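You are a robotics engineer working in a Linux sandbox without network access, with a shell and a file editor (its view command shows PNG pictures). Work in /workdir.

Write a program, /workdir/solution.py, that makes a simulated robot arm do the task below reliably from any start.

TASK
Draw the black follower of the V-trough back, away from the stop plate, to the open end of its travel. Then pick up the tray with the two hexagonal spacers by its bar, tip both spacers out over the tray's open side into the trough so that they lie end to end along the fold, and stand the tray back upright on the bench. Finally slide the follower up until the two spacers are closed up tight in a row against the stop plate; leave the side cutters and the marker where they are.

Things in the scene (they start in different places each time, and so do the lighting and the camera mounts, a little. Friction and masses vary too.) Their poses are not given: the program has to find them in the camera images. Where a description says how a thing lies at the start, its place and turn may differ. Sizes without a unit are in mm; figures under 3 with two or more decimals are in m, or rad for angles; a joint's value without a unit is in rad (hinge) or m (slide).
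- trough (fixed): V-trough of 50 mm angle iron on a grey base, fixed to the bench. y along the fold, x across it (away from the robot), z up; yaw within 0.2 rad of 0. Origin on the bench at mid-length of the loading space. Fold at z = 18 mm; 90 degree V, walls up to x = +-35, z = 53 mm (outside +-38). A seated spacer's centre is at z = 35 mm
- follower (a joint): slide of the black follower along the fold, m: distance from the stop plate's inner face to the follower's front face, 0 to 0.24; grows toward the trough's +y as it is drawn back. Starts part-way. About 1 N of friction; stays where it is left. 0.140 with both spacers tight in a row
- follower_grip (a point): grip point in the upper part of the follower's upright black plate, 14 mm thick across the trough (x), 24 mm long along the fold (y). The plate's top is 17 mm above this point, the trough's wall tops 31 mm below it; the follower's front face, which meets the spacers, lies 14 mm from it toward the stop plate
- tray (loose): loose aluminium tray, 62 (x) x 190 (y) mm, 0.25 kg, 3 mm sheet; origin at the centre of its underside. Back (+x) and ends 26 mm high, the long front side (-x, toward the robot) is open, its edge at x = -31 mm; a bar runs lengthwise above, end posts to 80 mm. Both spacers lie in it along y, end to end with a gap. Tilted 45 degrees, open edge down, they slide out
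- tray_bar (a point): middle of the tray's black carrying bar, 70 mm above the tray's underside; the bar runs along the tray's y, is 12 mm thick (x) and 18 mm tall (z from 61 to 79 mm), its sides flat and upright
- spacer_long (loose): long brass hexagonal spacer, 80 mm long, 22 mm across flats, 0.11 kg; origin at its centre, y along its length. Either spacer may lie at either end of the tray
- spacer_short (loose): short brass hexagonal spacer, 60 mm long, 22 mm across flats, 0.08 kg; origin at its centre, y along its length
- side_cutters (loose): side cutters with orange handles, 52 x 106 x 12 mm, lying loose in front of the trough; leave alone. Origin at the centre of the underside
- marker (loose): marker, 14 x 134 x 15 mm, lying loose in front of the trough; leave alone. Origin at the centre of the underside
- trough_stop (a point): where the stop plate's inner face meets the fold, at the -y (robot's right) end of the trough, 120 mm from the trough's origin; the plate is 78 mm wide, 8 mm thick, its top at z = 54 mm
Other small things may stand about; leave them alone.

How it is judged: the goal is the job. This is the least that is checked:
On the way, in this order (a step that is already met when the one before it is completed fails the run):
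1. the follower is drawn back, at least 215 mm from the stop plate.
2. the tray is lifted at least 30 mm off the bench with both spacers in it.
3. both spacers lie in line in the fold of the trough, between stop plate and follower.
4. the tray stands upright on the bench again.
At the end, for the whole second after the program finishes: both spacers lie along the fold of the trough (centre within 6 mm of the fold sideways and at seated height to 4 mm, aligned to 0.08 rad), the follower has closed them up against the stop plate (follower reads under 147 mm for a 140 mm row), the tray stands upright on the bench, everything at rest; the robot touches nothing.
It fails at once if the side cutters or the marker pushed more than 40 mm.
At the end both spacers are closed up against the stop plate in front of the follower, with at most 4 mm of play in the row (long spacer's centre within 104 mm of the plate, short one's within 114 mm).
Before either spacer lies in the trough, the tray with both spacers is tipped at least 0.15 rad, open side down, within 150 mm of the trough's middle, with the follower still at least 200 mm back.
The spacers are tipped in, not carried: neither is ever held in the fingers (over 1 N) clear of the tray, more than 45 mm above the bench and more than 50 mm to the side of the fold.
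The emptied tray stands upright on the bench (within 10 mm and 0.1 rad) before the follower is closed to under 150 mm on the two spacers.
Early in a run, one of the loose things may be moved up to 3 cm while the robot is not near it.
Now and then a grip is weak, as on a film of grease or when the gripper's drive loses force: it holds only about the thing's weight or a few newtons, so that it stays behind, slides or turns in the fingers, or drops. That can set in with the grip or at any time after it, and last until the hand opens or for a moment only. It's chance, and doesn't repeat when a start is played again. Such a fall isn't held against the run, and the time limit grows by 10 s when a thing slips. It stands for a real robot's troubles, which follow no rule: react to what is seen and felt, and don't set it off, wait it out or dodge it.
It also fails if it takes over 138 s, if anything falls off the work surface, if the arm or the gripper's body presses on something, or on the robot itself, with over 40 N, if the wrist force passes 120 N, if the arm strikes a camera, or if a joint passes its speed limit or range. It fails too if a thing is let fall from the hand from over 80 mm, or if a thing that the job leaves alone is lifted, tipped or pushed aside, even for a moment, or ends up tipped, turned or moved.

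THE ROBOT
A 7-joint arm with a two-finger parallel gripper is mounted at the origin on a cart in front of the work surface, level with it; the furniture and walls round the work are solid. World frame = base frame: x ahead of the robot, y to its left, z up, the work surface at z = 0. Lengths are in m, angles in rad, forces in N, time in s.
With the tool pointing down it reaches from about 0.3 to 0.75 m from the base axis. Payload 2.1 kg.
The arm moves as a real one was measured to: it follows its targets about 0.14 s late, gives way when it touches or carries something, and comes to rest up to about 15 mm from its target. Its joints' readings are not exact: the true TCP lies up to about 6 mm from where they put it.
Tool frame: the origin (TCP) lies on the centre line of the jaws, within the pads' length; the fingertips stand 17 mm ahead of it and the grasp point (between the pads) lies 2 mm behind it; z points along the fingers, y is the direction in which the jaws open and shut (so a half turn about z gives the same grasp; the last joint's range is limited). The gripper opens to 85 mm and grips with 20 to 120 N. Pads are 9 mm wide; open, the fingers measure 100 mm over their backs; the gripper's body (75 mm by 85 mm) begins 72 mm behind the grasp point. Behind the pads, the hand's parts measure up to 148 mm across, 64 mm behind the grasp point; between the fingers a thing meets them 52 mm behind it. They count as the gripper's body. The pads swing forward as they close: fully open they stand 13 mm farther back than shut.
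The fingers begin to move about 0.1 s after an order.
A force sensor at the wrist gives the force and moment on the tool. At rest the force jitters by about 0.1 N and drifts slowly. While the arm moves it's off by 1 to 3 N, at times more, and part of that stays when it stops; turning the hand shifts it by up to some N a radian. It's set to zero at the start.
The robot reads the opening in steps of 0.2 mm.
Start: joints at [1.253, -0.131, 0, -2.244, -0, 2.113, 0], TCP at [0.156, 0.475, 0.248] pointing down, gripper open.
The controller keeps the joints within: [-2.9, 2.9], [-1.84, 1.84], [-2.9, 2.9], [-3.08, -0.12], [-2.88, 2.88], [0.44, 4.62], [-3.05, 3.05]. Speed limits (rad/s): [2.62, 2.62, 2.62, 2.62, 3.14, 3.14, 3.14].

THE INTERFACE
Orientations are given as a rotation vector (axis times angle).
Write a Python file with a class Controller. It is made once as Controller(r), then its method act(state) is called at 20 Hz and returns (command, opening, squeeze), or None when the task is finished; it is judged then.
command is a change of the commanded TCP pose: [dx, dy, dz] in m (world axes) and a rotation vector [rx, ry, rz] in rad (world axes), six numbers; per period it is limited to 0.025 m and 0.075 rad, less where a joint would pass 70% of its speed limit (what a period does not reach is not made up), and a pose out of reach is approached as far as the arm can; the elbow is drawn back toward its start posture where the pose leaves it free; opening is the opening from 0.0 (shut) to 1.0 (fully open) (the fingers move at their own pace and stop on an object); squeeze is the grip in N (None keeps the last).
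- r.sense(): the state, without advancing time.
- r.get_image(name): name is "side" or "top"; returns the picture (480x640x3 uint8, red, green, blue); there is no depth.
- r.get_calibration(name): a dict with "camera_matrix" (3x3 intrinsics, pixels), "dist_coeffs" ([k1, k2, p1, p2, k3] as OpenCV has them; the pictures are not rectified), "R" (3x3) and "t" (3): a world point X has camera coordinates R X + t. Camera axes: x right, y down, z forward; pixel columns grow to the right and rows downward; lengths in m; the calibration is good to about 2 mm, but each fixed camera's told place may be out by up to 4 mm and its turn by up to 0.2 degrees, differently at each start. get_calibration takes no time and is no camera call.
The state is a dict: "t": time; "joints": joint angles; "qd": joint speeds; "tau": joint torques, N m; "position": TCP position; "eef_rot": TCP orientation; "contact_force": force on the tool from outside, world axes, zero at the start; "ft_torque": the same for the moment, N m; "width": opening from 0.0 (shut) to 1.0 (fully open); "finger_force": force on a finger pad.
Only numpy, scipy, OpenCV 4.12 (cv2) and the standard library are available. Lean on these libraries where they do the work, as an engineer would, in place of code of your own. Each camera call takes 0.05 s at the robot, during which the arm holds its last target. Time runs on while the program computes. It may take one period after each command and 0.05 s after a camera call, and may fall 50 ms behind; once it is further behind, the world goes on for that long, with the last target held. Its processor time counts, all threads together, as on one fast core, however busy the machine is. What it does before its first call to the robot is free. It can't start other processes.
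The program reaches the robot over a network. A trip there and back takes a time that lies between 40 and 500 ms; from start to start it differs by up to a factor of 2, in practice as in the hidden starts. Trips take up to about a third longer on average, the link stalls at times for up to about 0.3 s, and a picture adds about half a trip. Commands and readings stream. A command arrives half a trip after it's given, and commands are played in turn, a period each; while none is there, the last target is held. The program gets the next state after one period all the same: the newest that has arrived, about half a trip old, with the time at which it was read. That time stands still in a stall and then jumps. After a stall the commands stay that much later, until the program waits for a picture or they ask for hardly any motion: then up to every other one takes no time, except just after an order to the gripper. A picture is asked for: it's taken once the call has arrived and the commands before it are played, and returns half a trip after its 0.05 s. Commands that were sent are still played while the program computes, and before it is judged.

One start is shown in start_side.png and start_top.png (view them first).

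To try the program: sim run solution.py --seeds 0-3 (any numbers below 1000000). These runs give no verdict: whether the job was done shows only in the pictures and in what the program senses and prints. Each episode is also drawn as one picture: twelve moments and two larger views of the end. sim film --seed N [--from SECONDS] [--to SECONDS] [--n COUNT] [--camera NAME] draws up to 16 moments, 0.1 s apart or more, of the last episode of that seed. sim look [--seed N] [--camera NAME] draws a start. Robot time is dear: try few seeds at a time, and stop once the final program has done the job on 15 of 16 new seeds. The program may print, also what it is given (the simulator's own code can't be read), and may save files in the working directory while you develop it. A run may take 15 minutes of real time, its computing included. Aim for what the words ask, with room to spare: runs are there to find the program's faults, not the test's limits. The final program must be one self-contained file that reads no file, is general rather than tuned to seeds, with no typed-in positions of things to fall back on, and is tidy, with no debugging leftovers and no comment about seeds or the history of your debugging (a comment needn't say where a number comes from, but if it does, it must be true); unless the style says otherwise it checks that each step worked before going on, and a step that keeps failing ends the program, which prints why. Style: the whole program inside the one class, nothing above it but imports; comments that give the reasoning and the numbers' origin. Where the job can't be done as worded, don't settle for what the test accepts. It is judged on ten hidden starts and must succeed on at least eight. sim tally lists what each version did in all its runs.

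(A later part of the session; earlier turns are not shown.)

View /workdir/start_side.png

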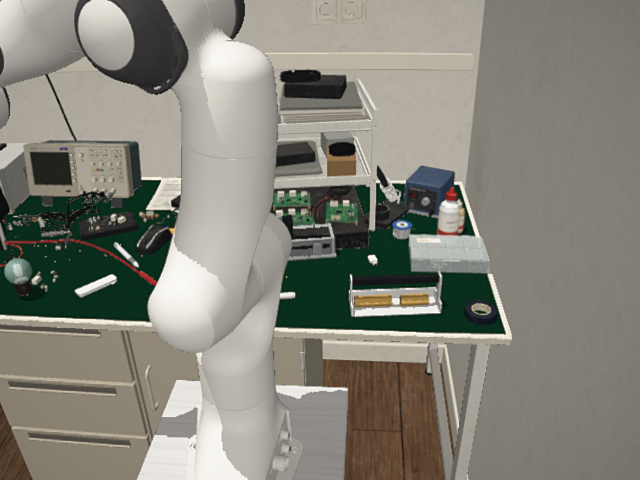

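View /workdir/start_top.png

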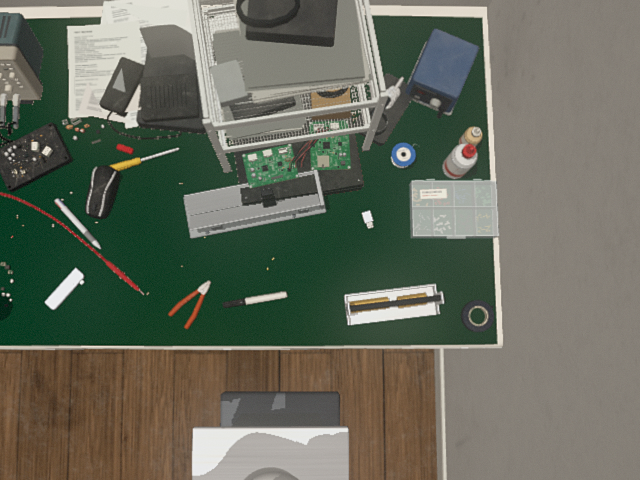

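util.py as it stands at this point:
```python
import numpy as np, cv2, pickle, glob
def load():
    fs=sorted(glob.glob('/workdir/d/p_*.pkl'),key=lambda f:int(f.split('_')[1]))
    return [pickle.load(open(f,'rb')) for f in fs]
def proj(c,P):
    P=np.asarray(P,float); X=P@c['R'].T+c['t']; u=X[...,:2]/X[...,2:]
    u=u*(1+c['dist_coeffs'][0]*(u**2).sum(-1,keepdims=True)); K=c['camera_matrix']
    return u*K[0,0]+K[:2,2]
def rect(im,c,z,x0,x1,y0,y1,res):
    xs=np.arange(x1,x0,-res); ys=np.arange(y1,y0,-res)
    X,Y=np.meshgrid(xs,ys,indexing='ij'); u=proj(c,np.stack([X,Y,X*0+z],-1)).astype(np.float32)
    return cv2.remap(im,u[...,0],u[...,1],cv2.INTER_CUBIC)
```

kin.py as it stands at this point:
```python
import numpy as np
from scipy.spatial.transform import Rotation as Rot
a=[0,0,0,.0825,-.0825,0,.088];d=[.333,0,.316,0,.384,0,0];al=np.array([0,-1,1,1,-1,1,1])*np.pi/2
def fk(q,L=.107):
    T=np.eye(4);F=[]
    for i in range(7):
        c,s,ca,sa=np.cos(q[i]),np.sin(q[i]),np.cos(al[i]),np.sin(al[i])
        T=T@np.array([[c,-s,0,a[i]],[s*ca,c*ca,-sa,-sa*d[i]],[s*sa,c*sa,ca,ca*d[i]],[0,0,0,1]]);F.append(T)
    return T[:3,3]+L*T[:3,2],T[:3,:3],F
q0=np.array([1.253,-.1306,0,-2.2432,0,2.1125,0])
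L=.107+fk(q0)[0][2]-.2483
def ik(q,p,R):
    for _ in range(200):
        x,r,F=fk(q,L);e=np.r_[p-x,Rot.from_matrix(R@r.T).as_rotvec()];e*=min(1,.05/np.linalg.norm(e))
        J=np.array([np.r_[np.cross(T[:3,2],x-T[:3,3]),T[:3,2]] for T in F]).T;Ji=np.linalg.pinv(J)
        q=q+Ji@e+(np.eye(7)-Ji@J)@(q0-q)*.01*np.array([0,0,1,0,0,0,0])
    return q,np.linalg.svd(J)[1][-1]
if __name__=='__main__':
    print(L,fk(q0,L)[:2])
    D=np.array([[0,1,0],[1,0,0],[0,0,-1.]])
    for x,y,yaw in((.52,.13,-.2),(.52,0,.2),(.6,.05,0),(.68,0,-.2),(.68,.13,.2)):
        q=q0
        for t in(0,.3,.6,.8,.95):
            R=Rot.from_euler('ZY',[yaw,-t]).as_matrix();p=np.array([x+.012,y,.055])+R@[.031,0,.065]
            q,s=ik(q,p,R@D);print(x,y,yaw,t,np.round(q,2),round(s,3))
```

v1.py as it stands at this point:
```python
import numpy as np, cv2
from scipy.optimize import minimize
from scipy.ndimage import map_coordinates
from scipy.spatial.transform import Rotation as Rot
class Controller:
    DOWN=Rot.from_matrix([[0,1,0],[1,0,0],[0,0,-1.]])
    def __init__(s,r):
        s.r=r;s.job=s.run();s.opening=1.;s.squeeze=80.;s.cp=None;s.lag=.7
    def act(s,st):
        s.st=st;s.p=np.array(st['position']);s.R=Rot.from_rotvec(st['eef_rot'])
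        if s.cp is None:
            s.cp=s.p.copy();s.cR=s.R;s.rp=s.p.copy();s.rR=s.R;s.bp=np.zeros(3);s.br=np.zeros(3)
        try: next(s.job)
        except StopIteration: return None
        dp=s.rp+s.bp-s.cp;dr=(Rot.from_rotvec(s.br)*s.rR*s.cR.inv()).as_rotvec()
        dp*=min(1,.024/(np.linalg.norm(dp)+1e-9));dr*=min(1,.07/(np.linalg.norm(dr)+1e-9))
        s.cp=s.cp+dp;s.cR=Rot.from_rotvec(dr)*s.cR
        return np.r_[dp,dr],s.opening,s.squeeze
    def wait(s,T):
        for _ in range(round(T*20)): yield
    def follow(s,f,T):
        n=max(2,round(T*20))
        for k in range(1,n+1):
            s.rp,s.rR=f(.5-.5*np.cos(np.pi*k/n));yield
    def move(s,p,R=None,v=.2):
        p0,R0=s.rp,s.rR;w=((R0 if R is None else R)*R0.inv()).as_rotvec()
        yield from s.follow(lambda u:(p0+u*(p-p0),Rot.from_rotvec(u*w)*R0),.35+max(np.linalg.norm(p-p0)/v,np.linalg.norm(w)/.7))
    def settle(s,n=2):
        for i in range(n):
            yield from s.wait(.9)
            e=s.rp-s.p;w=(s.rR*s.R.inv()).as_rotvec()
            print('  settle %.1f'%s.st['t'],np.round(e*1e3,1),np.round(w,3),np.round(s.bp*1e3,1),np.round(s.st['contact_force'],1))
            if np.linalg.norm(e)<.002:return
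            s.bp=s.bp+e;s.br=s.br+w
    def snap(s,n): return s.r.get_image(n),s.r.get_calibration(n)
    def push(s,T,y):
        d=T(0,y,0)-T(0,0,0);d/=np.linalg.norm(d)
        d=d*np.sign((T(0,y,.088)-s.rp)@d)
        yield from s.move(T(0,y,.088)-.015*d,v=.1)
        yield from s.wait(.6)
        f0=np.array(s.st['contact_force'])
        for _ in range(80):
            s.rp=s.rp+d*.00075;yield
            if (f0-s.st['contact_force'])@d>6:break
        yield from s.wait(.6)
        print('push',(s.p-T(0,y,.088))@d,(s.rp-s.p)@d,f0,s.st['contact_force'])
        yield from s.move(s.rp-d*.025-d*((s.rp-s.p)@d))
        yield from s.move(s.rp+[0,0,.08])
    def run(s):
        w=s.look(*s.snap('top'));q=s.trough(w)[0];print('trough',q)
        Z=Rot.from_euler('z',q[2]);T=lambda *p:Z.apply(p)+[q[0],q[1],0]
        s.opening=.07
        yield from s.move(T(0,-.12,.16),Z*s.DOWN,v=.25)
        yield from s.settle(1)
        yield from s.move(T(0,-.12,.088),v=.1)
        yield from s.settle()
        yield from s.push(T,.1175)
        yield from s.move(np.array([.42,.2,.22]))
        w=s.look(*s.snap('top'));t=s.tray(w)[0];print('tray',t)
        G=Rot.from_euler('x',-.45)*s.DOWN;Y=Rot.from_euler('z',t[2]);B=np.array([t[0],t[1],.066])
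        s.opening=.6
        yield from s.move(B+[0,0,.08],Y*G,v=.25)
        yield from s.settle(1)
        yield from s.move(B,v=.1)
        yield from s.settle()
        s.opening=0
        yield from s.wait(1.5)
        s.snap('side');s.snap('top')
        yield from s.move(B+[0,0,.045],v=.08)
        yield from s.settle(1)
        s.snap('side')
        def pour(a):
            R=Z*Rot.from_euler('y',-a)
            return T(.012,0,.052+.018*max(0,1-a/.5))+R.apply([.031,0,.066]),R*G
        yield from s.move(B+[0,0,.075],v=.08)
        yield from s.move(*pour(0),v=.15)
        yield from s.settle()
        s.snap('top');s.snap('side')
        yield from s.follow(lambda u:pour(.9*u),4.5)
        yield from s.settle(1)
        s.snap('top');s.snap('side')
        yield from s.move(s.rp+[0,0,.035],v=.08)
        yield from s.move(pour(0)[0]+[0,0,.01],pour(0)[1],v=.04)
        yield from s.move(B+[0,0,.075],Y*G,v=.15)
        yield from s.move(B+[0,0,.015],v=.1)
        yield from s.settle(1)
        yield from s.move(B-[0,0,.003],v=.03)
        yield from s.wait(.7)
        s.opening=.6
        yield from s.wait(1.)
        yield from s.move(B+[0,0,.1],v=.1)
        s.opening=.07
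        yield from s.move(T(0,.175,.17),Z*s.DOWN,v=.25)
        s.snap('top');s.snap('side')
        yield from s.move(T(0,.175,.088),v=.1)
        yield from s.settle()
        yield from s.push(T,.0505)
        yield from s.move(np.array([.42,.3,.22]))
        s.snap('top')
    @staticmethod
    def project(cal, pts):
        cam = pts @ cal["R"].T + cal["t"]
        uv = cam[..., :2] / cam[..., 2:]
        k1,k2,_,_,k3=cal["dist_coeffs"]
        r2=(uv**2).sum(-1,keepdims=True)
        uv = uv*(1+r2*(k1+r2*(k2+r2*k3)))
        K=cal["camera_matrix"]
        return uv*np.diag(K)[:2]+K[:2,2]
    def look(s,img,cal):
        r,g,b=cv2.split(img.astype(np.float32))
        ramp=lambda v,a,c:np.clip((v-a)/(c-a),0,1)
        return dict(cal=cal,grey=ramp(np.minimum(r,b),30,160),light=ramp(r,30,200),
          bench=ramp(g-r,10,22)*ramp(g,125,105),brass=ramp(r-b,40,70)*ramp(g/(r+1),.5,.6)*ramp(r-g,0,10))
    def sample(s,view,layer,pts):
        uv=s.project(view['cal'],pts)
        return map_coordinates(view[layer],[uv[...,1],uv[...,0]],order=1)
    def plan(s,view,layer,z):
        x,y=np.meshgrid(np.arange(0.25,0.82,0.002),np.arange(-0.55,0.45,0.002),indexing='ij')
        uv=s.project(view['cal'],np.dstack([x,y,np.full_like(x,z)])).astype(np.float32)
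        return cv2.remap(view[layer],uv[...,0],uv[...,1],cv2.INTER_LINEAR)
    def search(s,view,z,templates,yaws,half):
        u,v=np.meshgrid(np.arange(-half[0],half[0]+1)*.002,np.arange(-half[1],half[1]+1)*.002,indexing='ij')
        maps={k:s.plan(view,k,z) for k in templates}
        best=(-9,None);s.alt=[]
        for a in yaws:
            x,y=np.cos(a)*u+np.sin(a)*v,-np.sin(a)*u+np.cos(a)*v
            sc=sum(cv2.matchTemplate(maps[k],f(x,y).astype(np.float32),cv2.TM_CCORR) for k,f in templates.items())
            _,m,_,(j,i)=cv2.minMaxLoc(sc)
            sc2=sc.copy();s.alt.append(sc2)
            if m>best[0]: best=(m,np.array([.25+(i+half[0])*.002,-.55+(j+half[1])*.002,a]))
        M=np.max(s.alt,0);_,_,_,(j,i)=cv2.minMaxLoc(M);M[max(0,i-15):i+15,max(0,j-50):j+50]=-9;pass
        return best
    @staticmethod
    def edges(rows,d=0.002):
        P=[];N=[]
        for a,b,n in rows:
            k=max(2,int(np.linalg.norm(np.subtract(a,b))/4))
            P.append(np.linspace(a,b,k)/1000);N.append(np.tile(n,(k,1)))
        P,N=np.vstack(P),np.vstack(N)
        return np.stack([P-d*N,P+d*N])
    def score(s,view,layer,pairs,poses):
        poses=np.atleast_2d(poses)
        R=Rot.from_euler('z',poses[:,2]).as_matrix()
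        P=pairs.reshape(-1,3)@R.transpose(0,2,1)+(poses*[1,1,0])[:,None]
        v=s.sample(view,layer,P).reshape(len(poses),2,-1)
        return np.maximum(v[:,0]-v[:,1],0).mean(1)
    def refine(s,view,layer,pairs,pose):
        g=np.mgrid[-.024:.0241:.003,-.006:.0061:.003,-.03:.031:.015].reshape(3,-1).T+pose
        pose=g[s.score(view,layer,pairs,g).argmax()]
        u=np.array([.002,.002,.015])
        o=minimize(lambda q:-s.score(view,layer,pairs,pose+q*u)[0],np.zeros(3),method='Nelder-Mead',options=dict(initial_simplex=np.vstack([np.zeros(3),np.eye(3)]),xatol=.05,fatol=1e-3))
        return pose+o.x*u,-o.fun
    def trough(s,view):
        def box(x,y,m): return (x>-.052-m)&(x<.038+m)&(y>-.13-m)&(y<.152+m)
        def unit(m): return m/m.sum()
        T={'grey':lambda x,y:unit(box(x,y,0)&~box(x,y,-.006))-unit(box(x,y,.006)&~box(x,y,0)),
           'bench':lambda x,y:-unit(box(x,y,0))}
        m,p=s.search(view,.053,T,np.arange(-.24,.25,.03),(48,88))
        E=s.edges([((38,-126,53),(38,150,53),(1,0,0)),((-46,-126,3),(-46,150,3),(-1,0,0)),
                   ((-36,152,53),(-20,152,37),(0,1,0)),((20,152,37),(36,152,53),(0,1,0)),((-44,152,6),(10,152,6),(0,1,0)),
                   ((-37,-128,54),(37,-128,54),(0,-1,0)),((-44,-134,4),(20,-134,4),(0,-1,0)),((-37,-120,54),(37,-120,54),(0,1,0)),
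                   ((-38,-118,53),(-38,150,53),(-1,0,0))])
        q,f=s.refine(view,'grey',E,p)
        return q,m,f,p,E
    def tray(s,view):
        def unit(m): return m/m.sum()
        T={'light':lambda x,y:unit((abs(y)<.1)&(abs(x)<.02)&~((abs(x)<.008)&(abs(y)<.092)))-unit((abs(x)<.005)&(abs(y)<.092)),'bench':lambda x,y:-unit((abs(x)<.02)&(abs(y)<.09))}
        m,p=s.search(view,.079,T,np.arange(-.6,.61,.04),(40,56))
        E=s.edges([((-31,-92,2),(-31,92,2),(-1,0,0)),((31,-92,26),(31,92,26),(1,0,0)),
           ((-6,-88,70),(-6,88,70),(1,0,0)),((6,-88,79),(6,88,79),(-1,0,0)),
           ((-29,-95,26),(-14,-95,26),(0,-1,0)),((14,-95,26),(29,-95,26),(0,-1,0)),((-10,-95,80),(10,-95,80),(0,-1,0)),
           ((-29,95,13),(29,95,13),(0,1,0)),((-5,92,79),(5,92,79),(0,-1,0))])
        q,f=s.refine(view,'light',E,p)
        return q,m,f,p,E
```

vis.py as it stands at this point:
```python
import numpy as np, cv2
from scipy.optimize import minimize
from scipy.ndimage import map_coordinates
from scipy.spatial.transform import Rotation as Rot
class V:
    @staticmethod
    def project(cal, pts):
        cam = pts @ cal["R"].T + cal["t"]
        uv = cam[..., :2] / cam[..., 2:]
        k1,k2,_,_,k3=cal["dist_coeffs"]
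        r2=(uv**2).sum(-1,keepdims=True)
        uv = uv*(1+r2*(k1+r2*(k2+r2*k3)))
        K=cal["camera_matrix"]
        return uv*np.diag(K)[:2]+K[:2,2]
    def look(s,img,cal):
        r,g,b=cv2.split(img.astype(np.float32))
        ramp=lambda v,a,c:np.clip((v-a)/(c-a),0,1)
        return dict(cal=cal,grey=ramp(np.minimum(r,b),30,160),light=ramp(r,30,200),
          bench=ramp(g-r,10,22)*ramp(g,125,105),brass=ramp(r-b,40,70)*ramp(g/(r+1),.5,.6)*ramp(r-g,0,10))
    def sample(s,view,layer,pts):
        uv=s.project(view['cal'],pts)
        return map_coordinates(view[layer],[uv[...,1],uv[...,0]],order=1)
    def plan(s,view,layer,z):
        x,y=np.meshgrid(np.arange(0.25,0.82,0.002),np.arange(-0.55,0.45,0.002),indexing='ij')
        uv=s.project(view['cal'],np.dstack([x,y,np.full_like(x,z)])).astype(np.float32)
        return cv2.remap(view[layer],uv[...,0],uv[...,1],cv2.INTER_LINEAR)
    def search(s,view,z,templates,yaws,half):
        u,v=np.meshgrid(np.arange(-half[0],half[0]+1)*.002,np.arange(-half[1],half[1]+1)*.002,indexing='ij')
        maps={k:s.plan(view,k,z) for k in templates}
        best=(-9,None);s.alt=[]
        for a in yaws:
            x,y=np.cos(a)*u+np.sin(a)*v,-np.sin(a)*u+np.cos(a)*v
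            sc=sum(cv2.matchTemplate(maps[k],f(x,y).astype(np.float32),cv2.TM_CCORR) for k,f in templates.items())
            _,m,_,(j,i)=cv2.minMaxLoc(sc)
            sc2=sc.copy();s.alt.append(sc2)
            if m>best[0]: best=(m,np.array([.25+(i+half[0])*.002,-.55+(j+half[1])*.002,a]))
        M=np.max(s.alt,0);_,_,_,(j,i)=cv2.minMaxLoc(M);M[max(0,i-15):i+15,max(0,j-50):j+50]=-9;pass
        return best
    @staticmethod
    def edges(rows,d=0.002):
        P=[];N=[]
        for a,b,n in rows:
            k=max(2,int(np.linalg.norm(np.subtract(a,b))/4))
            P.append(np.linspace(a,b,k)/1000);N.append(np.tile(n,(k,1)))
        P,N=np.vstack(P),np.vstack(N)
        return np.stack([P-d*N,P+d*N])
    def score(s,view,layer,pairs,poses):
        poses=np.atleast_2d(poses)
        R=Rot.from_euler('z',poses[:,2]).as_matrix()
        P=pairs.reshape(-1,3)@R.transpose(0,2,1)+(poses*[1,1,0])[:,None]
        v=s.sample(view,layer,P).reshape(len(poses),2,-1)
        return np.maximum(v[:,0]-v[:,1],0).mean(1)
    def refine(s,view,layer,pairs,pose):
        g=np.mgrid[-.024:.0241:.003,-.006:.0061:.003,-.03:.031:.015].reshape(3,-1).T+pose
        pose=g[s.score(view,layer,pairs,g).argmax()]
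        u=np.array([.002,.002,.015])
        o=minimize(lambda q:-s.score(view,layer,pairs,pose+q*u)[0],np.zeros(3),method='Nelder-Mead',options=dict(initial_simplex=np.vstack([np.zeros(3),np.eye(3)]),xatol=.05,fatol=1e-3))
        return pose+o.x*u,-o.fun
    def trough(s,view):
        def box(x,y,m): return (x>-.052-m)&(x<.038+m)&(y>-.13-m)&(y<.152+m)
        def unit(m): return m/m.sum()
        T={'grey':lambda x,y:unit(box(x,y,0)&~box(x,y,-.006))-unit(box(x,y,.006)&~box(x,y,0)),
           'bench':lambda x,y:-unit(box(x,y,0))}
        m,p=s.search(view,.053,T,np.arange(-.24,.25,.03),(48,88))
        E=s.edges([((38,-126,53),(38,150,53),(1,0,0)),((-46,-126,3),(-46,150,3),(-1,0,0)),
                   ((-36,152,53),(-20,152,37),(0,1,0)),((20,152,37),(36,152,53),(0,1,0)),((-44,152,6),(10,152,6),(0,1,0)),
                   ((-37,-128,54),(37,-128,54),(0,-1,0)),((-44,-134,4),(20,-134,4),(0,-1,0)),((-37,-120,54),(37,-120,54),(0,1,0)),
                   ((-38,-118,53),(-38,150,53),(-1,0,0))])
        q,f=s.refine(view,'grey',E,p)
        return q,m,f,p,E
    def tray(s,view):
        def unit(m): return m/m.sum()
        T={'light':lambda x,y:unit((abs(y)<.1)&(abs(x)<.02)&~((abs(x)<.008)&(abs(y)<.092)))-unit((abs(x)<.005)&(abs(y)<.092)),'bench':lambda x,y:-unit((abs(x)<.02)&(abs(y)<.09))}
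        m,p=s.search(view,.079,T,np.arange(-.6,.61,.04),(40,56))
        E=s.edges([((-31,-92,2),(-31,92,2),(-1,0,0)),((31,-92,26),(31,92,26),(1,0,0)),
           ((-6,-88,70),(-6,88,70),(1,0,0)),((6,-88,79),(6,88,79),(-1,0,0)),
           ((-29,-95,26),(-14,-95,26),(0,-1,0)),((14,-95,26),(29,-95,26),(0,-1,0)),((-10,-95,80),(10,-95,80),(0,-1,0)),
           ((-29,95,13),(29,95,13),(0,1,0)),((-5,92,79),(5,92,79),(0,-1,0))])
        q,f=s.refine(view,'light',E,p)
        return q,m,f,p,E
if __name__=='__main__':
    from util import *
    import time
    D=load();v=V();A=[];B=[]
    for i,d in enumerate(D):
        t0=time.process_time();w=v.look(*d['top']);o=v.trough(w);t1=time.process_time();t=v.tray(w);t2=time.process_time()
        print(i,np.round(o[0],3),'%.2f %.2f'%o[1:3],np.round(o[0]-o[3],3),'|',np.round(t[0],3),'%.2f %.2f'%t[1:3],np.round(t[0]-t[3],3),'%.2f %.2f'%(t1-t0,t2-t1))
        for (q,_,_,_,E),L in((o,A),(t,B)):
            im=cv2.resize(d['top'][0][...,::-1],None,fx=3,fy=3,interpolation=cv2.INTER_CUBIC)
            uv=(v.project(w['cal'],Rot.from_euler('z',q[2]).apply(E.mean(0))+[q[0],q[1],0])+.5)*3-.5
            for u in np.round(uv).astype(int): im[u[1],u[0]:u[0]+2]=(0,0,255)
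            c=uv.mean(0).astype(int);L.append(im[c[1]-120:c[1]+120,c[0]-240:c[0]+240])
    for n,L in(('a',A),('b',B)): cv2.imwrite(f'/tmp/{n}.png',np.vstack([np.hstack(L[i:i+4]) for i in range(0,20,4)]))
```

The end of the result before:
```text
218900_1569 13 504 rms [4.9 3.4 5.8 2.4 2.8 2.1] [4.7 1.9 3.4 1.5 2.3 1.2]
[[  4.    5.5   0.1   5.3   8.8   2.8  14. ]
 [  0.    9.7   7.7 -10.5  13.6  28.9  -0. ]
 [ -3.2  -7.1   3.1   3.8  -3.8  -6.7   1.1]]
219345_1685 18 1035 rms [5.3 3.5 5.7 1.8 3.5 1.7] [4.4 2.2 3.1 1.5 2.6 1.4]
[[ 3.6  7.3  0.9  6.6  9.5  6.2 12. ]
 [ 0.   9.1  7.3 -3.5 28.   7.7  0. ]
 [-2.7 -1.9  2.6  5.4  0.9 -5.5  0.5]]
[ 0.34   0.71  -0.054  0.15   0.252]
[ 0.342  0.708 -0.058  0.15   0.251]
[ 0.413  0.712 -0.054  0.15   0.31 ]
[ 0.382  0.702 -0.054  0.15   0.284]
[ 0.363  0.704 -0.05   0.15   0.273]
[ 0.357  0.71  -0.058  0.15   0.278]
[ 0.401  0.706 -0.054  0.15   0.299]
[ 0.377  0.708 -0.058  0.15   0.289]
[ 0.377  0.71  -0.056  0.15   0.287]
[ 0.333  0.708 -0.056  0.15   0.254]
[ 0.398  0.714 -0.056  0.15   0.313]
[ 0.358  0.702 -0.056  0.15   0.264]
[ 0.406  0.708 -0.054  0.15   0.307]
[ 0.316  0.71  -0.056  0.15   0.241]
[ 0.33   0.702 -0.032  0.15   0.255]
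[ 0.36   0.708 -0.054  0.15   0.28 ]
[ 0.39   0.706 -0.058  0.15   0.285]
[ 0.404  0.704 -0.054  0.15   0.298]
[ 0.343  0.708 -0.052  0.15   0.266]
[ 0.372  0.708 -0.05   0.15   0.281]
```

```bash
cd /workdir; cat > solution.py <<'E'
import cv2
import numpy as np
from scipy.ndimage import map_coordinates
from scipy.optimize import minimize
from scipy.spatial.distance import cdist
from scipy.spatial.transform import Rotation as Rot


class Controller:
    """Draws the follower back, tips the spacers into the trough and closes them up.

    The job is one generator (_job) that yields once a period after setting the wanted
    TCP pose; act() turns that into a command. A "frame" is (position, Rotation). A "pose"
    is [x, y, z, yaw, tip, pitch], tip being positive with the tray's open side down.
    """

    DT = 0.05

    # ---- Arm. Franka link table (a, d, alpha); it reproduces the start pose to 1 mm.
    LINKS = [(0, 0.333, 0), (0, 0, -90), (0, 0.316, 90), (0.0825, 0, 90),
             (-0.0825, 0.384, -90), (0, 0, 90), (0.088, 0, 90)]
    FRICTION = np.array([4, 6, 2, 5.5, 8, 4, 11]) / 1000  # rad a joint trails by; from logs
    GIVE = 0.0025                                         # m/N the arm yields; from logs
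    JAWS_ALONG = Rot.from_euler("x", np.pi)               # pointing down, jaws opening along y
    JAWS_ACROSS = Rot.from_euler("xz", [np.pi, np.pi / 2])  # the same, jaws opening along x
    # The nearly shut hand and the wrist as spheres (tool x, y, z, radius; mm): finger
    # linkages, body and last link, and the handle that juts from the last link.
    HAND = np.array([(0, s * y, -h, 11) for s in (-1, 1) for y, h in ((43, 42), (48, 62), (52, 84))]
                    + [(0, 0, -h, 45) for h in range(110, 300, 20)] + [(48, 48, -200, 28)]) / 1000

    # ---- Outlines for the pictures: (from, to, normal toward the darker side), mm, from
    # the task's sizes. The trough's overall length and its base were measured in pictures.
    TROUGH_EDGES = [
        ((38, -126, 53), (38, 150, 53), (1, 0, 0)), ((-38, -118, 53), (-38, 150, 53), (-1, 0, 0)),
        ((-46, -126, 3), (-46, 150, 3), (-1, 0, 0)), ((-44, 152, 6), (10, 152, 6), (0, 1, 0)),
        ((-36, 152, 53), (-20, 152, 37), (0, 1, 0)), ((20, 152, 37), (36, 152, 53), (0, 1, 0)),
        ((-37, -128, 54), (37, -128, 54), (0, -1, 0)), ((-37, -120, 54), (37, -120, 54), (0, 1, 0)),
        ((-44, -134, 4), (20, -134, 4), (0, -1, 0))]
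    TRAY_EDGES_TOP = [
        ((-31, -92, 2), (-31, 92, 2), (-1, 0, 0)), ((31, -92, 26), (31, 92, 26), (1, 0, 0)),
        ((-6, -88, 70), (-6, 88, 70), (1, 0, 0)), ((6, -88, 79), (6, 88, 79), (-1, 0, 0)),
        ((-29, -95, 26), (-14, -95, 26), (0, -1, 0)), ((14, -95, 26), (29, -95, 26), (0, -1, 0)),
        ((-10, -95, 80), (10, -95, 80), (0, -1, 0)), ((-29, 95, 13), (29, 95, 13), (0, 1, 0)),
        ((-5, 92, 79), (5, 92, 79), (0, -1, 0))]
    TRAY_EDGES_SIDE = [
        ((-31, -92, 0), (-31, 92, 0), (0, 0, -1)), ((31, -88, 26), (31, 88, 26), (0, 0, 1))]
    BAR_END_EDGES = [  # the part of the bar that the leaning hand leaves in view
        ((-6, -88, 61), (-6, -25, 61), (1, 0, 0)), ((6, -88, 79), (6, -25, 79), (-1, 0, 0))]
    # The shelf rack behind the trough: heights of its two rims and half their length,
    # triangulated from the two cameras. Its place is found anew in every run.
    RACK_RIMS, RACK_HALF = (0.163, 0.307), 0.14
    PLAN_X, PLAN_Y, PLAN_STEP = (0.25, 0.82), (-0.55, 0.45), 0.002  # all the arm can reach

    # ---- Follower. The shut fingers (15 mm over their backs) bear on its 24 mm plate.
    PUSH_Z = 0.093       # TCP height: 24 mm of finger on the plate, well above the walls
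    PUSH_OPEN = 0.1145   # finger's y in the trough with the follower right back: 134 - 12 - 7.5
    PUSH_SHUT = 0.0535   # and with a tight row of 140 mm: 34 + 12 + 7.5

    # ---- Tray.
    GRIP_Z = 0.064       # TCP above its underside: the pads cover the bar, and the
    #                      fingertips leave 20 mm for the spacers to pass under
    SQUEEZE = 100.0
    CARRY_Z = 0.072      # underside in transit, 18 mm over the stop plate
    FULL_TIP = 0.82      # a little over the 45 degrees at which the spacers are sure to go

    class Failure(Exception):
        """A step cannot be made to work; the program ends."""

    class Slip(Exception):
        """The tray has moved in the fingers or left them."""

    def __init__(self, r):
        self.robot = r
        self.state = None
        self.opening = 1.0
        self.bias = np.zeros(6)      # learnt offset between wanted and commanded pose
        self.slack = np.zeros(7)     # friction feed-forward, per joint
        self.lag = 14.0              # periods from a command to its reading; learnt on the move
        self.trimming = True
        self.holding = False
        self.job = self._job()

    # ------------------------------------------------------------------ servo

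    def act(self, state):
        fresh = self.state is None or state["t"] > self.state["t"]
        first = self.state is None
        self._read(state)
        if first:
            self.want = self.sent = self.tool
            self.history = np.tile(np.r_[self.tool[0], self.tool[1].as_quat(), self.bias], (40, 1))
        if fresh:
            self._trim()
        before = self.want
        try:
            next(self.job)
        except StopIteration:
            return None
        except self.Failure as reason:
            print(f"Stopped at {state['t']:.1f} s: {reason}")
            return None

        # Each joint trails its target by its friction, so lead it by that much in the
        # direction in which it has last been asked to turn.
        jacobian = self._jacobian()
        turn = np.linalg.pinv(jacobian, rcond=0.02) @ self._gap(self.want, before)
        self.slack = np.clip(self.slack + 3 * turn, -self.FRICTION, self.FRICTION)
        step = self._gap(self._shift(self.want, self.bias + jacobian @ self.slack), self.sent)
        step /= max(1, np.linalg.norm(step[:3]) / 0.024, np.linalg.norm(step[3:]) / 0.07)
        self.sent = self._shift(self.sent, step)
        self.history = np.vstack([np.r_[self.want[0], self.want[1].as_quat(), self.bias],
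                                  self.history[:-1]])
        return step, self.opening, self.SQUEEZE

    def _read(self, state):
        self.state = state
        self.tool = np.array(state["position"]), Rot.from_rotvec(state["eef_rot"])
        self.force = np.array(state["contact_force"])

    def _trim(self):
        """Learn the lag, and the bias that takes out the rest of the arm's error.

        The reading is compared with the nearest pose wanted about one lag ago, so that
        delay along the path does not count as an error.
        """
        lag = round(self.lag)
        ages = np.arange(max(0, lag - 7), lag + 8)
        past = self.history[ages]
        errors = self._gap((past[:, :3], Rot.from_quat(past[:, 3:7])), self.tool)
        nearest = np.linalg.norm(errors * [1, 1, 1, 0.2, 0.2, 0.2], axis=1).argmin()
        speed = np.linalg.norm(self.history[lag - 2, :3] - self.history[lag + 2, :3]) / (4 * self.DT)
        if speed > 0.1:
            self.lag = np.clip(self.lag + 0.1 * (ages[nearest] - self.lag), 4, 28)
        if speed < 0.15 and self.trimming:
            needed = self.history[lag, 7:] + errors[nearest]
            self.bias = np.clip(self.bias + 0.1 * (needed - self.bias), -0.03, 0.03)

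    def _jacobian(self):
        origin, axes, columns = np.zeros(3), np.eye(3), []
        turns = Rot.from_euler("XZ", np.c_[np.radians([link[2] for link in self.LINKS]),
                                           self.state["joints"]]).as_matrix()
        for (a, d, _), turn in zip(self.LINKS, turns):
            origin = origin + a * axes[:, 0]
            axes = axes @ turn
            origin = origin + d * axes[:, 2]
            columns.append(np.r_[np.cross(axes[:, 2], self.tool[0] - origin), axes[:, 2]])
        return np.array(columns).T

    @staticmethod
    def _gap(to, start):
        return np.concatenate([to[0] - start[0], (to[1] * start[1].inv()).as_rotvec()], axis=-1)

    @staticmethod
    def _shift(frame, step):
        return frame[0] + step[:3], Rot.from_rotvec(step[3:]) * frame[1]

    @staticmethod
    def _frame(pose):
        pose = np.asarray(pose, float)
        return pose[..., :3], Rot.from_euler("ZYX", pose[..., 3:] * [1, -1, 1])

    @staticmethod
    def _within(frame, position, turn=Rot.identity()):
        return frame[0] + frame[1].apply(position), frame[1] * turn

    @staticmethod
    def _raised(frame, height):
        return frame[0] + [0, 0, height], frame[1]

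    # ------------------------------------------------------------------ motion

    def _tick(self):
        yield
        if self.holding and self.state["width"] < 0.05:  # the 12 mm bar reads about 0.11
            raise self.Slip("the tray has left the fingers")
        if np.linalg.norm(self.force) > 28:              # no step needs more than about 15 N
            raise self.Failure("the hand has run into something")

    def _wait(self, seconds):
        """Hold still until the readings show the arm `seconds` after the last command."""
        for _ in range(round(self.lag + seconds / self.DT)):
            yield from self._tick()

    def _move(self, goal, speed=0.2):
        start, gap = self.want, self._gap(goal, self.want)
        seconds = 0.3 + max(np.linalg.norm(gap[:3]) / speed, np.linalg.norm(gap[3:]) / 0.7)
        for phase in np.linspace(0, np.pi, round(seconds / self.DT) + 1)[1:]:
            self.want = self._shift(start, gap * (1 - np.cos(phase)) / 2)
            yield from self._tick()

    def _settle(self, tolerance, patience=1.5):
        """Give the trim time to bring the arm onto the wanted pose; returns the miss."""
        yield from self._wait(0.1)
        for _ in range(round(patience / self.DT)):
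            if np.linalg.norm(self.want[0] - self.tool[0]) < tolerance:
                break
            yield from self._tick()
        print("  settle %.1f" % self.state["t"], _, round(self.lag), (self._gap(self.want, self.tool) * 1e3).round(), (self.bias * 1e3).round())  # DEV
        return np.linalg.norm(self.want[0] - self.tool[0])

    def _weight(self):
        """The downward pull on the wrist, averaged over a quarter of a second."""
        pulls = []
        for _ in range(5):
            yield from self._tick()
            pulls.append(-self.force[2])
        return np.mean(pulls)

    # ------------------------------------------------------------------ vision

    def _look(self, camera):
        """Take a picture and split it into soft colour classes, each from 0 to 1."""
        red, green, blue = cv2.split(self.robot.get_image(camera).astype(np.float32))
        self._read(self.robot.sense())

        def ramp(value, zero, one):
            return np.clip((value - zero) / (one - zero), 0, 1)

        # The mat has hardly any red, the aluminium and the brass a lot.
        return {"camera": self.robot.get_calibration(camera),
                "light": ramp(red, 30, 200),
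                "grey": ramp(np.minimum(red, blue), 30, 160),
                "mat": ramp(green - red, 10, 22) * ramp(green, 125, 105),
                "brass": ramp(red - blue, 35, 60) * ramp(green - blue, 20, 40)}

    @staticmethod
    def _sample(view, layer, points):
        camera = view["camera"]
        rays = points @ camera["R"].T + camera["t"]
        x, y = rays[..., 0] / rays[..., 2], rays[..., 1] / rays[..., 2]
        k1, k2, p1, p2, k3 = camera["dist_coeffs"]
        r2 = x * x + y * y
        radial = 1 + r2 * (k1 + r2 * (k2 + r2 * k3))
        u = x * radial + 2 * p1 * x * y + p2 * (r2 + 2 * x * x)
        v = y * radial + 2 * p2 * x * y + p1 * (r2 + 2 * y * y)
        (fx, _, cx), (_, fy, cy), _ = camera["camera_matrix"]
        return map_coordinates(view[layer], [fy * v + cy, fx * u + cx], order=1)

    def _search(self, view, terms, yaws, half):
        """The pose on the bench at which a flat template fits the top view best.

        A term is (layer, height, regions): the layer is resampled as a plan at that height,
        and regions(x, y) gives (weight, mask) pairs whose means add up to the score.
        """
        step = self.PLAN_STEP
        xs, ys = np.arange(*self.PLAN_X, step), np.arange(*self.PLAN_Y, step)
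        plans = [self._sample(view, layer, np.stack(np.meshgrid(xs, ys, height, indexing="ij"),
                                                    -1)[:, :, 0]) for layer, height, _ in terms]
        nx, ny = round(half[0] / step), round(half[1] / step)
        u, v = np.mgrid[-nx:nx + 1, -ny:ny + 1] * step
        best, pose = -np.inf, None
        for yaw in yaws:
            x, y = np.cos(yaw) * u + np.sin(yaw) * v, np.cos(yaw) * v - np.sin(yaw) * u
            scores = 0
            for plan, (_, _, regions) in zip(plans, terms):
                template = sum(weight * mask / mask.sum() for weight, mask in regions(x, y))
                scores = scores + cv2.matchTemplate(plan, template.astype(np.float32), cv2.TM_CCORR)
            _, score, _, (j, i) = cv2.minMaxLoc(scores)
            if score > best:
                best, pose = score, np.array([xs[i + nx], ys[j + ny], 0, yaw, 0, 0])
        return pose, best

    def _fit(self, view, layer, edges, pose, spans):
        """Refine a pose within +-spans for the most contrast across the model's edges.

        Hidden edges just add nothing. Returns the pose and the mean contrast (0 to 1).
        """
        pairs = []
        for start, end, normal in edges:
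            line = np.linspace(start, end, max(2, int(np.linalg.norm(np.subtract(end, start)) / 4)))
            pairs.append(line[:, None] + np.outer([-2, 2], normal))  # a pixel to either side
        points = np.vstack(pairs).reshape(-1, 3) / 1000
        free = np.flatnonzero(spans)
        unit = np.diag([0.003, 0.003, 0.003, 0.015, 0.04, 0.02])[free]
        counts = np.round(np.array(spans)[free] / unit.sum(axis=1))

        def contrast(steps):
            positions, turns = self._frame(pose + np.atleast_2d(steps) @ unit)
            world = points @ turns.as_matrix().transpose(0, 2, 1) + positions[:, None]
            values = self._sample(view, layer, world)
            return np.maximum(values[:, ::2] - values[:, 1::2], 0).mean(axis=1)

        grid = np.stack(np.meshgrid(*[np.arange(-n, n + 1) for n in counts]), -1).reshape(-1, len(free))
        steps = grid[contrast(grid).argmax()]
        for _ in range(2):
            # The long edges rule the grid search, so go over each axis once more on its own.
            for axis, n in enumerate(counts):
                scan = np.tile(steps, (int(8 * n + 1), 1))
                scan[:, axis] = np.linspace(-n, n, len(scan))
                steps = scan[contrast(scan).argmax()]
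            simplex = steps + np.vstack([np.zeros(len(free)), 0.4 * np.eye(len(free))])
            steps = minimize(lambda s: -contrast(s)[0], steps, method="Nelder-Mead",
                             options={"initial_simplex": simplex, "xatol": 0.05, "fatol": 1e-3}).x
        return pose + steps @ unit, contrast(steps)[0]

    def _find_trough(self, view):
        """A grey outline with no mat inside; clutter may cover over half of it."""
        def box(x, y, grow):  # the base's near edge appears at x = -52 mm in this plan
            return (abs(x + 0.007) < 0.045 + grow) & (abs(y - 0.011) < 0.141 + grow)

        pose, _ = self._search(view, [
            ("grey", 0.053, lambda x, y: [(1, box(x, y, 0) ^ box(x, y, -0.006)),
                                          (-1, box(x, y, 0) ^ box(x, y, 0.006))]),
            ("mat", 0.053, lambda x, y: [(-1, box(x, y, 0))])],
            np.arange(-0.24, 0.25, 0.03), (0.096, 0.176))
        pose, contrast = self._fit(view, "grey", self.TROUGH_EDGES, pose, [0.024, 0.009, 0, 0.03, 0, 0])
        print("trough", pose.round(4), round(contrast, 2))  # DEV
        return pose if contrast > 0.25 else None

    def _find_rack(self, view):
        """Points on the rack's front: the two white shelf rims and the legs."""
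        def rim(x, y):
            def box(grow):
                return (x > -grow) & (x < 0.045) & (abs(y) < self.RACK_HALF + grow)
            return [(1, box(0) ^ box(-0.006)),
                    (-1, (box(0.008) ^ box(0.002)) | (box(-0.008) ^ box(-0.014)))]

        pose, score = self._search(view, [("light", z, rim) for z in self.RACK_RIMS],
                                   np.arange(-0.3, 0.31, 0.03), (0.08, 0.16))
        print("rack", pose.round(4), round(score, 2))  # DEV
        if score < 0.4:
            return None
        half, lines = self.RACK_HALF, []
        for z in self.RACK_RIMS:  # a rim is 20 mm deep
            for depth in (0.004, 0.018):
                lines += [((0, -half, z - depth), (0, half, z - depth)),
                          ((0, half, z - depth), (0.1, half, z - depth))]
        lines += [((0, y, 0.1), (0, y, 0.33)) for y in (-half - 0.008, half + 0.008)]
        return self._within(self._frame(pose), np.vstack([np.linspace(*line, 40) for line in lines]))[0]

    def _find_tray(self, view):
        """The tray standing upright on the bench: a dark bar between light flanks."""
        def bar(x, y):
            around = (abs(x) < 0.02) & (abs(y) < 0.1)
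            return [(1, around & ~((abs(x) < 0.008) & (abs(y) < 0.092))),
                    (-1, (abs(x) < 0.005) & (abs(y) < 0.092))]

        pose, _ = self._search(view, [
            ("light", 0.079, bar),
            ("mat", 0.079, lambda x, y: [(-1, (abs(x) < 0.02) & (abs(y) < 0.09))])],
            np.arange(-0.6, 0.61, 0.04), (0.08, 0.112))
        pose, contrast = self._fit(view, "light", self.TRAY_EDGES_TOP, pose, [0.006, 0.012, 0, 0.03, 0, 0])
        print("tray", pose.round(4), round(contrast, 2), self._brass_in(view, pose))  # DEV
        return pose if contrast > 0.45 else None

    def _brass_in(self, view, tray):
        """The length of the tray along which brass shows beside the bar."""
        grid = np.mgrid[-0.028:0.029:0.002, -0.09:0.091:0.002, 0.014:0.015][..., 0]
        points = self._within(self._frame(tray), grid.reshape(3, -1).T)[0]
        brass = self._sample(view, "brass", points).reshape(grid.shape[1:])
        return 0.002 * np.count_nonzero(brass.sum(axis=0) > 1)

    def _locate(self, name, finder, view=None):
        for _ in range(3):
            found = finder(view or self._look("top"))
            if found is not None:
                return found
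            view = None
        raise self.Failure(f"cannot find {name} in the top view")

    # ------------------------------------------------------------------ planning

    def _clearance(self, frames):
        """The least distance between the hand and the rack over some TCP frames."""
        return min((cdist(self.rack, self._within(frame, self.HAND[:, :3])[0]) - self.HAND[:, 3]).min()
                   for frame in frames)

    def _push_frame(self, y, back=0.0):
        """The shut fingers at y on the fold, withdrawn by `back` along their length."""
        turn = Rot.from_euler("y", -self.slant) * self.JAWS_ALONG
        return self._within(self._within(self.trough, [0, y, self.PUSH_Z], turn), [0.003, 0, -back])

    def _grip_frame(self, tray_frame):
        return self._within(tray_frame, [0, 0, self.GRIP_Z],
                            Rot.from_euler("x", -self.lean) * self.JAWS_ACROSS)

    def _pour_frame(self, tip, start):
        """The TCP frame with the tray tipped by `tip`, its open edge having begun at x = start.

        The edge ends 8 mm beyond the fold and sinks to wall height, so the spacers drop only
        some 30 mm. On the way it advances 135 mm a radian, which just makes up for the hand's
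        leaning back: the tray swings out under a hand that comes no nearer to the rack.
        """
        edge = [min(0.008, start + 0.135 * tip), 0, np.interp(tip, [0, 0.45], [self.CARRY_Z, 0.052])]
        frame = self._within(self.trough, edge, Rot.from_euler("y", -tip))
        return self._grip_frame(self._within(frame, [0.031, 0, 0]))

    def _plan(self):
        """Choose the hand's attitudes and the start of the swing from the room at the rack."""
        # The pushing fingers slant away from the rack; this also spreads them across the
        # whole 14 mm plate, whatever the few millimetres of error in the camera and the arm.
        for self.slant in (0.35, 0.45, 0.55):
            if self._clearance(map(self._push_frame, np.linspace(-0.12, 0.18, 20))) > 0.015:
                break
        # A hand square to the bar would be tipped right through the wrist's singularity.
        # Leaning it along the bar by 0.45 rad passes well to one side; leaning further can
        # get the wrist under or past the rack's upper rim. The swing starts at most 53 mm
        # short of the fold, so that the edge is over the V before a spacer can reach it.
        options = []
        for start in np.linspace(0.008, -0.053, 9):
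            for self.lean in (0.45, 0.55, 0.65):
                room = self._clearance(self._pour_frame(tip, start) for tip in np.linspace(0, 0.6, 9))
                options.append((min(room, 0.015), self.lean, start))
        room, self.lean, self.swing = max(options, key=lambda option: option[0])
        if room < 0:
            self.swing = -0.053
        print("plan", self.slant, self.lean, self.swing, room)  # DEV

    # ------------------------------------------------------------------ steps

    def _push(self, start, stop):
        """Push the follower along the fold until it stops; returns the fingers' y there."""
        way = np.sign(stop - start)
        along = self.trough[1].apply([0, way, 0])
        self.opening = 0.0
        yield from self._move(self._push_frame(start, back=0.06), 0.25)
        yield from self._move(self._push_frame(start), 0.1)
        yield from self._settle(0.005, 1.0)
        free = self.force @ along
        yield from self._move(self._push_frame(stop - 0.02 * way), 0.08)
        # The arm is its own spring: 24 mm too far presses with about 8 N, against 1 N of friction.
        self.trimming = False
        reached = None
        for beyond in (0.024, 0.040):
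            yield from self._move(self._push_frame(stop + beyond * way), 0.035)
            yield from self._wait(0.2)
            if free - self.force @ along > 5:
                reached = self.trough[1].inv().apply(self.tool[0] - self.trough[0])[1]
                break
        print("push", (self.trough[1].inv().apply(self.tool[0] - self._push_frame(stop)[0]) * 1e3).round(1), self.force.round(1))  # DEV
        clear = (stop if reached is None else reached) - 0.015 * way
        yield from self._move(self._push_frame(clear), 0.1)
        yield from self._move(self._push_frame(clear, back=0.06), 0.15)
        self.trimming = True
        return reached

    def _open_follower(self):
        """Sweep the whole fold from above the stop plate, so it doesn't matter where the
        follower is: black against the black clutter, it can't always be seen."""
        for _ in range(3):
            reached = yield from self._push(-0.12, self.PUSH_OPEN)
            if reached is not None and abs(reached - self.PUSH_OPEN) < 0.015:
                return reached
        raise self.Failure("the follower does not come to the end of its travel")

    def _close_follower(self, opened_at):
        """Both stops are felt with the same arm, so its travel tells the row's length."""
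        stop = opened_at - self.PUSH_OPEN + self.PUSH_SHUT
        for _ in range(3):
            reached = yield from self._push(opened_at + 0.06, stop)
            if reached is None or reached < stop - 0.015:
                raise self.Failure("the follower meets no row of 140 mm: a spacer is not in the fold")
            print("row", 140 + 1e3 * (reached - stop))  # DEV
            if reached < stop + 0.004:
                return
        raise self.Failure(f"the follower jams {1000 * (reached - stop):.0f} mm short of a tight row")

    def _inspect_tray(self, near):
        """Look for the tray from beside it, where the arm leaves it in view."""
        self.opening = 0.55
        position, turn = self._grip_frame(self._frame(near))
        yield from self._move((position + [-0.02, 0.15, 0.11], turn), 0.25)
        view = self._look("top")
        tray = self._locate("the tray upright on the bench", self._find_tray, view)
        return tray, self._brass_in(view, tray)

    def _pick_up(self, tray):
        grip = self._grip_frame(self._frame(tray))
        yield from self._move(self._within(grip, [0, 0, -0.065]), 0.2)
        yield from self._move(grip, 0.08)
        if (yield from self._settle(0.003)) > 0.01:
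            raise self.Slip("the hand does not get down to the bar")
        unloaded = yield from self._weight()
        self.trimming = False
        self.opening = 0.0
        for _ in range(10):  # the fingers are shut before the picture is taken
            yield from self._tick()
        self.holding = True
        view = self._look("side")
        spans = [0, 0, 0.021, 0, 0, 0.06]
        seen, _ = self._fit(view, "light", self.TRAY_EDGES_SIDE, tray, spans)
        gripped = self.tool

        # Lift it a little, where a fall does no harm, and see that it has come along unmoved.
        self.bias[2] += 4.3 * self.GIVE
        yield from self._move(self._raised(grip, 0.03), 0.06)
        self.trimming = True
        view = self._look("side")
        due = seen + np.r_[self.tool[0] - gripped[0], 0, 0, 0]
        found, contrast = self._fit(view, "light", self.TRAY_EDGES_SIDE, due, [0, 0, 0.036, 0, 0, 0.2])
        weight = (yield from self._weight()) - unloaded
        print("lift", (seen - tray).round(3), (found - due).round(3), self._gap(self.tool, gripped).round(3), round(contrast, 2), round(weight, 2))  # DEV
        if weight < 1.5 or found[2] < due[2] - 0.007 or abs(found[5] - due[5]) > 0.07:
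            raise self.Slip("the tray did not come up with the hand")
        yield from self._move(self._raised(grip, self.CARRY_Z), 0.12)

    def _pour(self):
        start = self.swing
        yield from self._move(self._pour_frame(0, start), 0.18)
        yield from self._settle(0.004, 0.5)
        shift = np.zeros(6)
        if start < -0.015:
            # A short swing leaves only about 15 mm to spare at the near wall, so take out the
            # error between camera and arm: see in the trough's own camera where the bar is.
            view = self._look("top")
            due = np.r_[self.tool[0] - [0, 0, self.GRIP_Z], self.trough[1].as_rotvec()[2], 0, 0]
            found, contrast = self._fit(view, "light", self.BAR_END_EDGES, due, [0.015, 0, 0, 0, 0, 0])
            print("gate", (found - due).round(4), round(contrast, 2))  # DEV
            if contrast > 0.3:
                shift = due - found
        # The spacers start to slide at about 0.17 rad. The further back the swing begins, the
        # faster it must be for them to reach the edge only after that is over the V. Beyond
        # 0.5 rad the wrist joints turn several times as fast as the tray, so slow down.
        brisk = np.interp(start, [-0.05, -0.015], [0.8, 0.4])
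        tip = 0.0
        while tip < self.FULL_TIP:
            tip += self.DT * np.interp(tip, [0, 0.1, 0.42, 0.55, 0.75, self.FULL_TIP],
                                       [0.25, brisk, brisk, 0.4, 0.4, 0.15])
            self.want = self._shift(self._pour_frame(tip, start), shift * min(1, tip / 0.1))
            yield from self._tick()
        # Rise before levelling, to free a spacer that may lie between edge and wall.
        yield from self._move(self._raised(self.want, 0.015), 0.05)
        for phase in np.linspace(0, np.pi, 36):
            left = (1 + np.cos(phase)) / 2
            frame = self._pour_frame(tip * left, start - 0.02 * (1 - left))
            self.want = self._shift(self._raised(frame, 0.015 * left), shift)
            yield from self._tick()

    def _set_down(self, place):
        grip = self._grip_frame(self._frame(place))
        yield from self._move(self._raised(grip, self.CARRY_Z), 0.2)
        yield from self._move(self._raised(grip, 0.02), 0.1)
        self.trimming = False
        for depth in (0.004, 0.012, 0.020):
            yield from self._move(self._raised(grip, -depth), 0.04)
            yield from self._wait(0.0)
            w = yield from self._weight()
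            print("down", depth, round(w, 1), (self.tool[0] - grip[0]).round(4))  # DEV
            if w < 0.8:  # the empty tray weighs 2.5 N
                break
        else:
            raise self.Failure("the tray does not come to rest on the bench")
        yield from self._let_go()

    def _let_go(self):
        self.holding = False
        self.opening = 0.55
        for _ in range(10):
            yield from self._tick()
        self.bias[:] = 0
        yield from self._move(self._within(self.want, [0, 0, -0.07]), 0.12)
        self.trimming = True

    def _empty_tray(self, home):
        tray, brass = yield from self._inspect_tray(home)
        home = tray
        for _ in range(4):
            try:
                yield from self._pick_up(tray)
                yield from self._pour()
                yield from self._set_down(home)
            except self.Slip as reason:
                print(f"At {self.state['t']:.1f} s {reason}; looking for it again.")
                yield from self._let_go()
            tray, brass = yield from self._inspect_tray(home)
            if brass < 0.02:
                return
        raise self.Failure("the spacers are still in the tray after four tries")

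    def _job(self):
        view = self._look("top")
        self.trough = self._frame(self._locate("the trough", self._find_trough, view))
        self.rack = self._locate("the rack", self._find_rack, view)
        tray = self._locate("the tray", self._find_tray, view)
        self._plan()
        opened_at = yield from self._open_follower()
        yield from self._empty_tray(tray)
        yield from self._close_follower(opened_at)
        yield from self._wait(0.3)
        print("Done: both spacers are closed up against the stop plate.")
E
cat > off.py <<'E'
from util import *
from solution import Controller
import time
class R:
    def __init__(s,d):s.d=d
    def get_image(s,n):return s.d[n][0]
    def get_calibration(s,n):return s.d[n][1]
    def sense(s):return s.d['st']
for i,d in enumerate(load()):
    t=time.process_time();c=Controller(R(d));o=c.act(d['st']);print(i,'cpu %.2f'%(time.process_time()-t))
E
python3 off.py | paste - - - - - | tr -s ' '; python3 -c "
from solution import *
from kin import *
from util import *
c=Controller(None);c._read(load()[0]['st']);x,r,F=fk(c.state['joints'],L)
print(abs(c._jacobian()-np.array([np.r_[np.cross(T[:3,2],x-T[:3,3]),T[:3,2]] for T in F]).T).max(),c.JAWS_ACROSS.as_matrix().round(2))"
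```

```text
trough [ 0.6487 0.0767 0. -0.1969 0. 0. ] 0.55	rack [ 0.71 -0.054 0. 0.15 0. 0. ] 0.71	tray [ 0.4661 -0.293 0. -0.0107 0. 0. ] 0.71 0.146	plan 0.35 0.45 -0.053 -0.0038681399288126696	0 cpu 1.52
trough [ 0.5896 -0.0059 0. 0.0344 0. 0. ] 0.6	rack [ 0.708 -0.058 0. 0.15 0. 0. ] 0.73	tray [ 0.459 -0.2311 0. 0.1876 0. 0. ] 0.7 0.14200000000000002	plan 0.35 0.55 0.008 0.015	1 cpu 1.10
trough [ 0.5746 0.0312 0. -0.1639 0. 0. ] 0.59	rack [ 0.712 -0.054 0. 0.15 0. 0. ] 0.84	tray [ 0.4777 -0.2548 0. -0.0272 0. 0. ] 0.7 0.14200000000000002	plan 0.35 0.45 0.008 0.015	2 cpu 1.05
trough [ 0.6403 0.0096 0. -0.1709 0. 0. ] 0.51	rack [ 0.702 -0.054 0. 0.15 0. 0. ] 0.76	tray [ 0.4288 -0.2906 0. 0.2003 0. 0. ] 0.73 0.14200000000000002	plan 0.35 0.65 -0.053 0.0021012583112139174	3 cpu 0.96
trough [0.604 0.1404 0. 0.1793 0. 0. ] 0.6	rack [ 0.706 -0.052 0. 0.15 0. 0. ] 0.72	tray [ 0.3904 -0.2367 0. 0.0608 0. 0. ] 0.71 0.14200000000000002	plan 0.35 0.45 0.008 0.015	4 cpu 0.96
trough [ 0.5899 0.0359 0. -0.047 0. 0. ] 0.51	rack [ 0.71 -0.058 0. 0.15 0. 0. ] 0.73	tray [ 0.4283 -0.2785 0. 0.1479 0. 0. ] 0.67 0.14200000000000002	plan 0.35 0.45 -0.0072499999999999995 0.015	5 cpu 1.02
trough [ 0.584 0.1095 0. -0.0881 0. 0. ] 0.6	rack [ 0.706 -0.054 0. 0.15 0. 0. ] 0.79	tray [ 0.4293 -0.2473 0. -0.2711 0. 0. ] 0.71 0.14200000000000002	plan 0.35 0.45 0.008 0.015	6 cpu 0.96
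trough [0.6386 0.115 0. 0.1138 0. 0. ] 0.59	rack [ 0.708 -0.058 0. 0.15 0. 0. ] 0.73	tray [ 0.4623 -0.2388 0. -0.2279 0. 0. ] 0.74 0.14400000000000002	plan 0.35 0.45 0.008 0.015	7 cpu 0.95
trough [ 0.572 0.1281 0. -0.1077 0. 0. ] 0.64	rack [ 0.71 -0.056 0. 0.15 0. 0. ] 0.79	tray [ 0.4018 -0.27 0. 0.11 0. 0. ] 0.71 0.14400000000000002	plan 0.35 0.45 0.008 0.015	8 cpu 0.83
trough [ 0.5849 -0.0218 0. -0.1412 0. 0. ] 0.56	rack [ 0.708 -0.054 0. 0.15 0. 0. ] 0.7	tray [ 0.3964 -0.219 0. 0.0211 0. 0. ] 0.68 0.14400000000000002	plan 0.35 0.65 -0.030125 0.015	9 cpu 0.93
trough [ 0.6697 -0.0158 0. 0.1096 0. 0. ] 0.4	rack [ 0.714 -0.056 0. 0.15 0. 0. ] 0.8	tray [ 0.4788 -0.2556 0. -0.2205 0. 0. ] 0.73 0.14200000000000002	plan 0.35 0.55 -0.053 0.005251293470019295	10 cpu 0.95
trough [ 0.5349 0.0928 0. -0.1876 0. 0. ] 0.54	rack [ 0.702 -0.056 0. 0.15 0. 0. ] 0.75	tray [ 0.4478 -0.3484 0. 0.2346 0. 0. ] 0.7 0.148	plan 0.35 0.45 0.008 0.015	11 cpu 0.99
trough [ 0.5387 0.1203 0. -0.1303 0. 0. ] 0.61	rack [ 0.708 -0.054 0. 0.15 0. 0. ] 0.84	tray [ 0.4494 -0.2305 0. 0.2541 0. 0. ] 0.73 0.146	plan 0.35 0.45 0.008 0.015	12 cpu 1.00
trough [ 0.5961 0.0507 0. -0.0967 0. 0. ] 0.55	rack [ 0.71 -0.056 0. 0.15 0. 0. ] 0.7	tray [ 0.4617 -0.3155 0. 0.1937 0. 0. ] 0.64 0.14400000000000002	plan 0.35 0.45 -0.0225 0.015	13 cpu 0.87
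trough [0.6439 0.0655 0. 0.146 0. 0. ] 0.53	rack [ 0.706 -0.05 0. 0.15 0. 0. ] 0.66	tray [ 0.4245 -0.2261 0. -0.0505 0. 0. ] 0.68 0.14400000000000002	plan 0.35 0.45 -0.053 0.004440141793603608	14 cpu 1.10
trough [ 0.5497 0.0842 0. -0.1812 0. 0. ] 0.54	rack [ 0.708 -0.054 0. 0.15 0. 0. ] 0.74	tray [ 0.4217 -0.2709 0. 0.0348 0. 0. ] 0.65 0.14200000000000002	plan 0.35 0.45 0.008 0.015	15 cpu 1.13
trough [ 0.5518 0.0936 0. -0.0584 0. 0. ] 0.58	rack [ 0.706 -0.058 0. 0.15 0. 0. ] 0.79	tray [ 0.4467 -0.2361 0. -0.1488 0. 0. ] 0.7 0.14	plan 0.35 0.45 0.008 0.015	16 cpu 1.09
trough [ 0.5781 0.0318 0. -0.0529 0. 0. ] 0.5	rack [ 0.704 -0.052 0. 0.15 0. 0. ] 0.77	tray [ 0.4528 -0.2616 0. 0.193 0. 0. ] 0.69 0.14400000000000002	plan 0.35 0.45 0.008 0.015	17 cpu 1.00
trough [ 0.5443 0.0367 0. -0.1671 0. 0. ] 0.5	rack [ 0.708 -0.052 0. 0.15 0. 0. ] 0.72	tray [ 0.4262 -0.2482 0. 0.0586 0. 0. ] 0.74 0.14200000000000002	plan 0.35 0.45 0.008 0.015	18 cpu 0.80
trough [ 0.5462 0.1287 0. -0.173 0. 0. ] 0.55	rack [ 0.708 -0.05 0. 0.15 0. 0. ] 0.75	tray [ 0.4566 -0.2328 0. -0.0791 0. 0. ] 0.72 0.14	plan 0.35 0.45 0.008 0.015	19 cpu 0.66
1.860919082605217e-05 [[ 0.  1.  0.]
 [ 1. -0. -0.]
 [ 0.  0. -1.]]
```

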